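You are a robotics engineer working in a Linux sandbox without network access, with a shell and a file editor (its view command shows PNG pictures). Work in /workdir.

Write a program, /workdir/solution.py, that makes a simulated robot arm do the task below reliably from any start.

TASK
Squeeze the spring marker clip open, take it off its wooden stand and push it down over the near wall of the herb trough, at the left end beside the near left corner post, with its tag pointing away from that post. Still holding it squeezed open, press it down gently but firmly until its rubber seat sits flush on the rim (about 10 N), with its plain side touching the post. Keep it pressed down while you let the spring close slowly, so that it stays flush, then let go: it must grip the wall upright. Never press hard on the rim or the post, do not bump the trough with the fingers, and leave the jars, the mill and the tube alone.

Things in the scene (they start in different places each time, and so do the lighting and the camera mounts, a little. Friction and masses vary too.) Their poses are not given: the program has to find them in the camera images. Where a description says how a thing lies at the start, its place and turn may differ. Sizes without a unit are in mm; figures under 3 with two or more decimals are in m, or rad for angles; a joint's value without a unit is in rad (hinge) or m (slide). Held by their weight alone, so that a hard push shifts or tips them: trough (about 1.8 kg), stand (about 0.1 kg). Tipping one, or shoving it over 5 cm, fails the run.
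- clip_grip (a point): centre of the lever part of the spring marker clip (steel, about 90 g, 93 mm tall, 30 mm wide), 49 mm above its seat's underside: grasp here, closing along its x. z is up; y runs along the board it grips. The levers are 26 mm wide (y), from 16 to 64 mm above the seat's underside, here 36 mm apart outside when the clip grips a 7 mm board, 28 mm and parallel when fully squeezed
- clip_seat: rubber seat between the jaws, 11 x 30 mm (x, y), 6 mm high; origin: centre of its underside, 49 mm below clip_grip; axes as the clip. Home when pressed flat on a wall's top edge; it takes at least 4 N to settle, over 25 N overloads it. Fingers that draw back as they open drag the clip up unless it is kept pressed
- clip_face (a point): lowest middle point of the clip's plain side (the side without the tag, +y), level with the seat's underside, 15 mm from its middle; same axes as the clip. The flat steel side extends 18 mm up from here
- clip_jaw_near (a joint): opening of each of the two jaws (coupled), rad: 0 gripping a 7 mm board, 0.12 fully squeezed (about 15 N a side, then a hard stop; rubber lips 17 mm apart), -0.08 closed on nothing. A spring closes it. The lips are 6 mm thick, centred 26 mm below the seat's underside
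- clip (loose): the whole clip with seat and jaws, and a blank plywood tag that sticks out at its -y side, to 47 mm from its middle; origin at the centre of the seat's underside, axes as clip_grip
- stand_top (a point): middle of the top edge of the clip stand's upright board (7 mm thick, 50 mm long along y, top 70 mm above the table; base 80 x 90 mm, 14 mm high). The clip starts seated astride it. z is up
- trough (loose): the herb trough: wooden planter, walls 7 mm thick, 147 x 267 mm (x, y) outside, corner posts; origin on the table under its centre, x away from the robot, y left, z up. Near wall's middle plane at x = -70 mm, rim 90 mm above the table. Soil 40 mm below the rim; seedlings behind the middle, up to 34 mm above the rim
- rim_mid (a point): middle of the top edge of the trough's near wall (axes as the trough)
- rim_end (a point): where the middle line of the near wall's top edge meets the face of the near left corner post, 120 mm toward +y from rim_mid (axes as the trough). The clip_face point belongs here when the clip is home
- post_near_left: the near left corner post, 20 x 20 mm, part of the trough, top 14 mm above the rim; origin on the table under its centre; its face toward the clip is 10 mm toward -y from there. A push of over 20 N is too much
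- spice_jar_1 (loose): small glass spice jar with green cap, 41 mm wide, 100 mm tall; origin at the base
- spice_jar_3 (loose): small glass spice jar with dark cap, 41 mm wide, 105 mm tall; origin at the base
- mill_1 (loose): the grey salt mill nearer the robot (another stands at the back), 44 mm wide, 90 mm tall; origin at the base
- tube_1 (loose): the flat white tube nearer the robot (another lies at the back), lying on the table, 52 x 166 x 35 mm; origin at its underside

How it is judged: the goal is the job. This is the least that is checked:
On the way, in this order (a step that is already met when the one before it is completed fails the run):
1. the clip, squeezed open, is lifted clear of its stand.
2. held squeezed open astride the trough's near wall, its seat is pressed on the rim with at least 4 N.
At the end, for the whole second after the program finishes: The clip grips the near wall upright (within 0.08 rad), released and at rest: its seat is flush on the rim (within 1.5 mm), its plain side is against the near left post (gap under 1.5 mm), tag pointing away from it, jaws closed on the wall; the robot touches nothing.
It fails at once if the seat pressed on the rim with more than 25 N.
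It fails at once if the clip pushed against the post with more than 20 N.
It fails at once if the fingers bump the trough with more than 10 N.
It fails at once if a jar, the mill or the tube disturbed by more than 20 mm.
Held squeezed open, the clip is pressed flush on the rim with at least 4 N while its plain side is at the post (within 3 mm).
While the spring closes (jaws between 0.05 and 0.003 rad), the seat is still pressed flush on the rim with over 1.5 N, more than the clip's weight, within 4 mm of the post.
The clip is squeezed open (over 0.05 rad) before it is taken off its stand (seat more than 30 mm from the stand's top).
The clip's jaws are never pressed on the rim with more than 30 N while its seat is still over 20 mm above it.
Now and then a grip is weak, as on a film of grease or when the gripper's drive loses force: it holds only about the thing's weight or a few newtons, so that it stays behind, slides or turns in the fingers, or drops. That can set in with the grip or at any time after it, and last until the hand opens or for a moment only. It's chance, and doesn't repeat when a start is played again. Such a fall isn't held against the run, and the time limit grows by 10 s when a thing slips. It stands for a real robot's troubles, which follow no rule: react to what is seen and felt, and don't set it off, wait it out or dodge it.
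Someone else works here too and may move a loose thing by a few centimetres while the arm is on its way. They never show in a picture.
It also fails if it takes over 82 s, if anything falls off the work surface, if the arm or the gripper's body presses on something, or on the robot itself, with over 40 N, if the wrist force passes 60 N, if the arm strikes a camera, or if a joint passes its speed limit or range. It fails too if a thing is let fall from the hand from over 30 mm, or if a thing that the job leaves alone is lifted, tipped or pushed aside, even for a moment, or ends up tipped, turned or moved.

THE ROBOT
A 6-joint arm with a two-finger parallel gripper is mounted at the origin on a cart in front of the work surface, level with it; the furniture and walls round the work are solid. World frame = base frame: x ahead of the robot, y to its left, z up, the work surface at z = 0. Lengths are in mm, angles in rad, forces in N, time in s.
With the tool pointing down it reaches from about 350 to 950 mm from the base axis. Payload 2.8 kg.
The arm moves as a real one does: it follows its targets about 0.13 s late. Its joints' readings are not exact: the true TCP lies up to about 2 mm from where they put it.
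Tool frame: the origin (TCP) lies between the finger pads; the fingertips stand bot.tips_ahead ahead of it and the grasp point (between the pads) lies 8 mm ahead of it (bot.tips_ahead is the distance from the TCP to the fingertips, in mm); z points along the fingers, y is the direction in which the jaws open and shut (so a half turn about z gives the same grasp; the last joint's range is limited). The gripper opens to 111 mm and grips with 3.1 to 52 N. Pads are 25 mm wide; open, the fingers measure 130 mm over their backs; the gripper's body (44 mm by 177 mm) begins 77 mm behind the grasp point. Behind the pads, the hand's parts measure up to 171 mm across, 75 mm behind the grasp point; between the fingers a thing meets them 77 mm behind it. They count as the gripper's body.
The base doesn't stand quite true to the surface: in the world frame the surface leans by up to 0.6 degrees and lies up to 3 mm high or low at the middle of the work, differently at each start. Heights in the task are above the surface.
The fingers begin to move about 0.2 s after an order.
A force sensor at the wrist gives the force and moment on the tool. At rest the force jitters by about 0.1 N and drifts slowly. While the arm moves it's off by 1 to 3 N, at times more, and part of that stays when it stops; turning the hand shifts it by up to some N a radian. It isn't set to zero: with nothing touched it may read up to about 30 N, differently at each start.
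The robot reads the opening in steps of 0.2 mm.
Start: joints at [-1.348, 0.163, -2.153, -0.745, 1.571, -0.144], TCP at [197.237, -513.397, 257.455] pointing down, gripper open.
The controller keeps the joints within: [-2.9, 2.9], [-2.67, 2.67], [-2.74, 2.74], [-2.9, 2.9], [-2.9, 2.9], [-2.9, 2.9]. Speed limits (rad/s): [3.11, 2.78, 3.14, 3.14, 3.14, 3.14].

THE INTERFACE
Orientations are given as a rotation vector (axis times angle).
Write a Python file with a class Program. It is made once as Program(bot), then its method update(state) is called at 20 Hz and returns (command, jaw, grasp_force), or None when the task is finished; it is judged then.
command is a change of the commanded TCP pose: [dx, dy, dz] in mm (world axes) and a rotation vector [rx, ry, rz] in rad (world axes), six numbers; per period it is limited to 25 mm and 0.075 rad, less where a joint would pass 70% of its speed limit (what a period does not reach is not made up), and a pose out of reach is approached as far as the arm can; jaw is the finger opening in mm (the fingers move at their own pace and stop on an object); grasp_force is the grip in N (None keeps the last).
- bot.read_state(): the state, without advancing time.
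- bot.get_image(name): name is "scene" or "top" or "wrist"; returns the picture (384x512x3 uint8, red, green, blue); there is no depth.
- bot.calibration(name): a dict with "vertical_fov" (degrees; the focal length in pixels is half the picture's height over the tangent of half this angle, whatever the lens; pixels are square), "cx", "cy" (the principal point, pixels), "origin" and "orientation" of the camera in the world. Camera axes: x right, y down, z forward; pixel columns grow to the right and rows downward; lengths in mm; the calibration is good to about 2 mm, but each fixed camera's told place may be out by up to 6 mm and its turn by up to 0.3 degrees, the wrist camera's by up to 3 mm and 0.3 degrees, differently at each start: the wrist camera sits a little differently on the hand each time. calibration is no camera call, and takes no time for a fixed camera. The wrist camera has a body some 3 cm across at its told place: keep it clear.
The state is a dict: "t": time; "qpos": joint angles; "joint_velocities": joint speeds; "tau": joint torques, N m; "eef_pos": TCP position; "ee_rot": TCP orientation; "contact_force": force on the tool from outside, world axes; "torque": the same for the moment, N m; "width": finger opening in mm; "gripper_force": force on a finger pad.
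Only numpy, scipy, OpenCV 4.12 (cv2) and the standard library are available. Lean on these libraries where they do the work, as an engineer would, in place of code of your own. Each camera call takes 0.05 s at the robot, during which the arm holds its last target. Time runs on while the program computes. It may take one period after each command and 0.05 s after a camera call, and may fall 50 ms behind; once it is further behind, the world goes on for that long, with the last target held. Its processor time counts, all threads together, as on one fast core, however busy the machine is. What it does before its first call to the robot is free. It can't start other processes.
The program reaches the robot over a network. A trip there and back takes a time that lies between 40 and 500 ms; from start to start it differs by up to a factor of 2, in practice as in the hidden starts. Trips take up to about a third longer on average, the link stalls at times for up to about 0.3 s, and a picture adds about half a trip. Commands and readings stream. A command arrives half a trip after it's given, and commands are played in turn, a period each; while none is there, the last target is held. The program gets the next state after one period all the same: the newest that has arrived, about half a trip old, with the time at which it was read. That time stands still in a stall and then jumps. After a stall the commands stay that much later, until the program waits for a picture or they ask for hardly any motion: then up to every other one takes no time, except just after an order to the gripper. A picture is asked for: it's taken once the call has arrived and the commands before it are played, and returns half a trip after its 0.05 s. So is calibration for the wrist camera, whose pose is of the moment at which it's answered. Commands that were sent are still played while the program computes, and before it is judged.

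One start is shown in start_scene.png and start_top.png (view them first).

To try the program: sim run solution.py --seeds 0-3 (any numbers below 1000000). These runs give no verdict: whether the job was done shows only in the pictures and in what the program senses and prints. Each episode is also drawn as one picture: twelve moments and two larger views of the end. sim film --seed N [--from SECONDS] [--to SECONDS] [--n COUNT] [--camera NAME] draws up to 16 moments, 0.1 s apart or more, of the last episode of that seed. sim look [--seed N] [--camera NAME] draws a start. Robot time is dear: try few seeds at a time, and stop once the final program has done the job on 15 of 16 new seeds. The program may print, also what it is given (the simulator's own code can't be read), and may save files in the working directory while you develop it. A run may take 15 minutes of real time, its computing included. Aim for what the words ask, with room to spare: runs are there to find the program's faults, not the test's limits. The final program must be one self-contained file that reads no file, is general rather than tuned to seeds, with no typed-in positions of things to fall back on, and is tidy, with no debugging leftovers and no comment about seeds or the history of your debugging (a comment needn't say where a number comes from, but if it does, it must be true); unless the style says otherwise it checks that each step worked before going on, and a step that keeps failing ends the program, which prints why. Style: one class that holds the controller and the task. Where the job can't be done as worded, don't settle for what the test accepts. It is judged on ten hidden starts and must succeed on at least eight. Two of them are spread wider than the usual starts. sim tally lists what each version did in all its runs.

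View /workdir/start_scene.png

View /workdir/start_top.png

```bash
cd /workdir; ls -la; sim --help; sim run --help; sim look --help; sim film --help; nproc; python3 -c "import matplotlib; print(1)"; python3 --version
```

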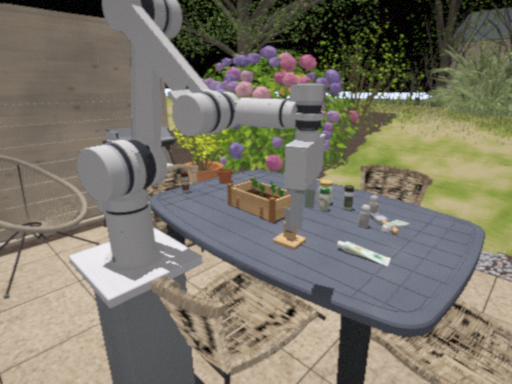

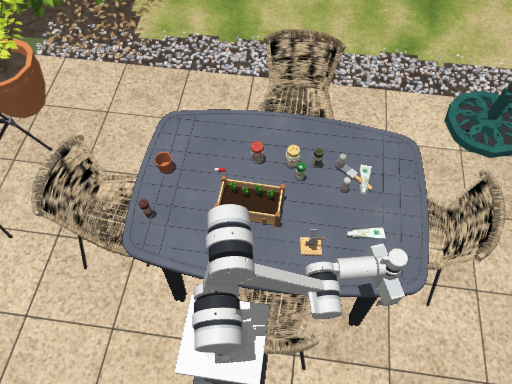

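```text
total 692
drwxr-xr-x  3 agent agent   4096 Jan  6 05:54 .
drwxr-xr-x 23 root  root    4096 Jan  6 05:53 ..
drwxr-xr-x  2 agent agent   4096 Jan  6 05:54 pics
-rw-r--r--  1 agent agent 335167 Jan  1  1970 start_scene.png
-rw-r--r--  1 agent agent 360250 Jan  1  1970 start_top.png
usage: sim [-h] {run,look,film,tally} ...

positional arguments:
  {run,look,film,tally}

options:
  -h, --help            show this help message and exit
usage: sim run [-h] [--seeds SEEDS] [--film] program

positional arguments:
  program

options:
  -h, --help     show this help message and exit
  --seeds SEEDS
  --film
usage: sim look [-h] [--seed SEED] [--camera CAMERA]

options:
  -h, --help       show this help message and exit
  --seed SEED
  --camera CAMERA
usage: sim film [-h] [--seed SEED] [--from START] [--to STOP] [--n N]
                [--camera CAMERA]

options:
  -h, --help       show this help message and exit
  --seed SEED
  --from START
  --to STOP
  --n N
  --camera CAMERA
4
Python 3.13.15
Traceback (most recent call last):
  File "<string>", line 1, in <module>
    import matplotlib; print(1)
    ^^^^^^^^^^^^^^^^^
ModuleNotFoundError: No module named 'matplotlib'
```

```bash
cd /workdir; cat > probe.py <<'E'
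import numpy as np, cv2
class Program:
    def __init__(s,bot):
        s.bot=bot
        print(bot.tips_ahead, [a for a in dir(bot) if not a.startswith('_')])
        print(bot.read_state())
        for n in ('scene','top','wrist'):
            print(n,bot.calibration(n))
            cv2.imwrite(f'pics/p_{n}.png',bot.get_image(n)[:,:,::-1])
            print(bot.read_state()['t'])
    def update(s,st):
        return None
E
sim run probe.py --seeds 0; for s in 1 2 3 4 5 6; do sim look --seed $s --camera top; done; ls pics
```

```text
seed 0: ran (1.79 s)
  peaks (forces smoothed over 0.04 s; joint_speed as a share of its limit): {'wrist_N': 0.02, 'joint_speed': 0.0}
  printed:
    19.0 ['MotionError', 'calibration', 'get_image', 'read_state', 'tips_ahead']
    {'t': 0.0, 'qpos': array([-1.34841341,  0.16307022, -2.15380143, -0.74448665,  1.57080108,
           -0.1444394 ]), 'joint_velocities': array([ 0.00080308, -0.00033453, -0.00167879, -0.0004435 , -0.00127298,
           -0.00021731]), 'tau': array([-3.56572403e-02, -2.25864738e+01,  1.66376275e+01, -4.39947575e+00,
           -9.52624927e-03,  1.33931951e-02]), 'eef_pos': array([ 197.14324486, -513.01387783,  256.85407628]), 'ee_rot': array([-2.58844606e+00,  1.77841203e+00,  1.82629081e-03]), 'contact_force': array([ 2.87228066,  5.28160755, -8.83145172]), 'torque': array([ 0.17145366, -0.01519311,  0.04747747]), 'gripper_force': 0.0, 'width': 110.916}
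    scene {'vertical_fov': 63.27723556385543, 'cx': 259.7931308136518, 'cy': 191.50915258145577, 'origin': array([-382.64755269, -916.86125183,  494.90257188]), 'orientation': array([-1.73884198,  0.79208315, -0.53343269])}
    0.1
    top {'vertical_fov': 48.62432996184003, 'cx': 254.35566805190766, 'cy': 199.64887820931432, 'origin': array([-302.35472186, -173.89324679, 1655.68810452]), 'orientation': array([-2.06876239,  1.75376939, -0.45679249])}
    0.225
    wrist {'vertical_fov': 70.34744935114144, 'cx': 254.91840780616718, 'cy': 186.2161578716274, 'origin': array([ 234.36319028, -578.54176502,  401.71670452]), 'orientation': array([ 0.55896457, -3.01436237, -0.40853984])}
    0.4667
1 run
picture: /workdir/pics/look_1.png
picture: /workdir/pics/look_2.png
picture: /workdir/pics/look_3.png
picture: /workdir/pics/look_4.png
picture: /workdir/pics/look_5.png
picture: /workdir/pics/look_6.png
look_1.png
look_2.png
look_3.png
look_4.png
look_5.png
look_6.png
p_scene.png
p_top.png
p_wrist.png
```

```bash
cd /workdir; python3 -c "
import cv2,numpy as np
ims=[cv2.imread(f'pics/look_{i}.png') for i in range(1,7)]
print(ims[0].shape)
ims=[cv2.resize(i[90:320,110:450],None,fx=2,fy=2,interpolation=cv2.INTER_CUBIC) for i in ims]
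cv2.imwrite('pics/m.png',np.vstack([np.hstack(ims[i:i+2]) for i in (0,2,4)]))
"
```

View /workdir/pics/m.png

View /workdir/pics/p_wrist.png

```text
(384, 512, 3)
```

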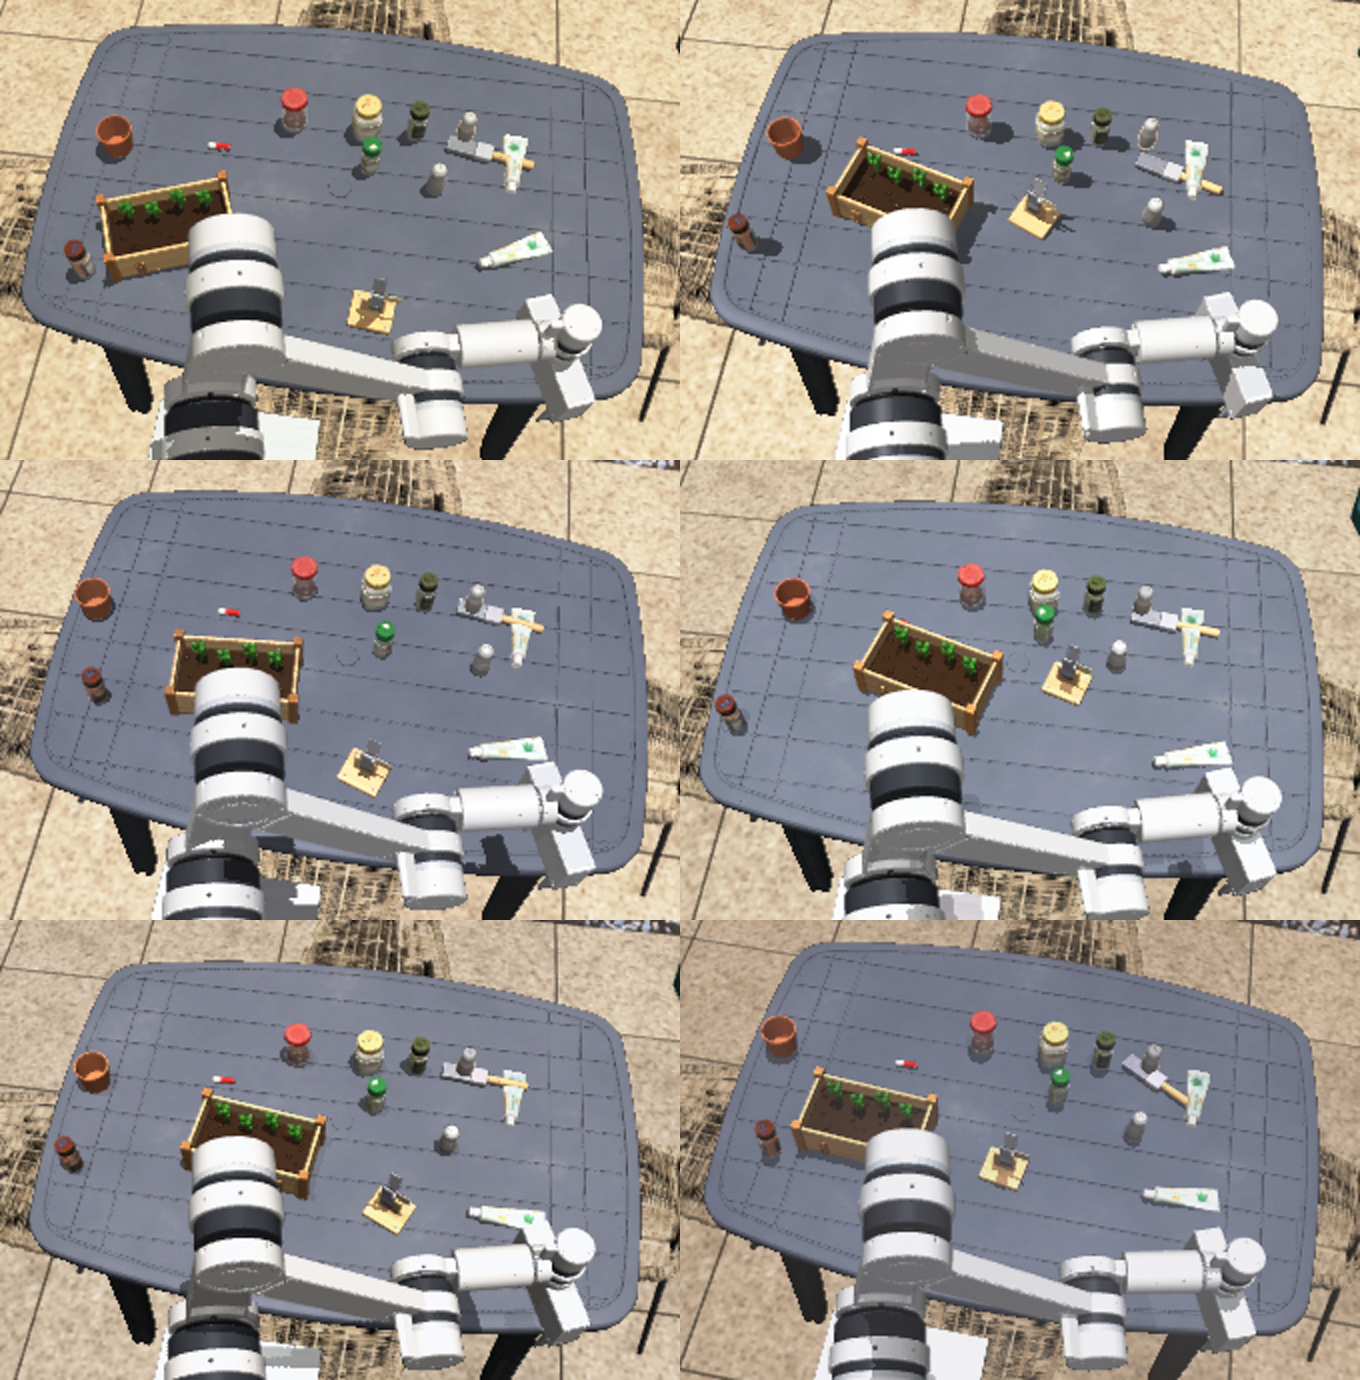

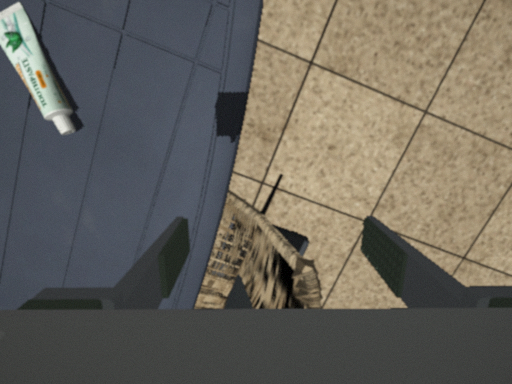

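```bash
cd /workdir; python3 -c "
import numpy as np,cv2
from scipy.spatial.transform import Rotation as R
np.set_printoptions(precision=3,suppress=True)
Rt=R.from_rotvec([-2.58844606e+00,  1.77841203e+00,  1.82629081e-03]).as_matrix();p=np.array([ 197.14324486, -513.01387783,  256.85407628])
Rc=R.from_rotvec([ 0.55896457, -3.01436237, -0.40853984]).as_matrix();c=np.array([ 234.36319028, -578.54176502,  401.71670452])
print(Rt);print(Rt.T@Rc,Rt.T@(c-p))
Rc=R.from_rotvec([-2.06876239,  1.75376939, -0.45679249]).as_matrix();c=np.array([-302.35472186, -173.89324679, 1655.68810452]);f=192/np.tan(np.radians(48.624/2))
for u,v,z in [(311,246,14),(250,200,90),(297,245,14),(286,198,14),(194,202,90),(130,245,0),(425,260,0),(165,115,0),(420,140,0)]:
  d=Rc@[(u-254.4)/f,(v-199.6)/f,1];print(u,v,c+d*(z-c[2])/d[2])
i=cv2.imread('pics/p_top.png');j=cv2.imread('pics/p_scene.png')
cv2.imwrite('pics/m.png',np.vstack([cv2.resize(i[130:280,180:400],None,fx=5,fy=5,interpolation=cv2.INTER_CUBIC),cv2.resize(j[140:290,180:400],None,fx=5,fy=5,interpolation=cv2.INTER_CUBIC)]))
"
```

View /workdir/pics/m.png

```text
[[ 0.359 -0.933 -0.   ]
 [-0.933 -0.359  0.002]
 [-0.002 -0.    -1.   ]]
[[-0.    -0.964 -0.265]
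 [ 1.    -0.    -0.   ]
 [-0.    -0.265  0.964]] [  74.29   -11.276 -144.977]
311 246 [ 428.027 -287.084   14.   ]
250 200 [561.707  -6.61   90.   ]
297 245 [ 422.984 -228.914   14.   ]
286 198 [ 639.736 -154.533   14.   ]
194 202 [513.713 224.732  90.   ]
130 245 [314.135 465.874   0.   ]
425 260 [ 448.771 -759.172    0.   ]
165 115 [1025.85   508.893    0.   ]
420 140 [1074.447 -753.635    0.   ]
```

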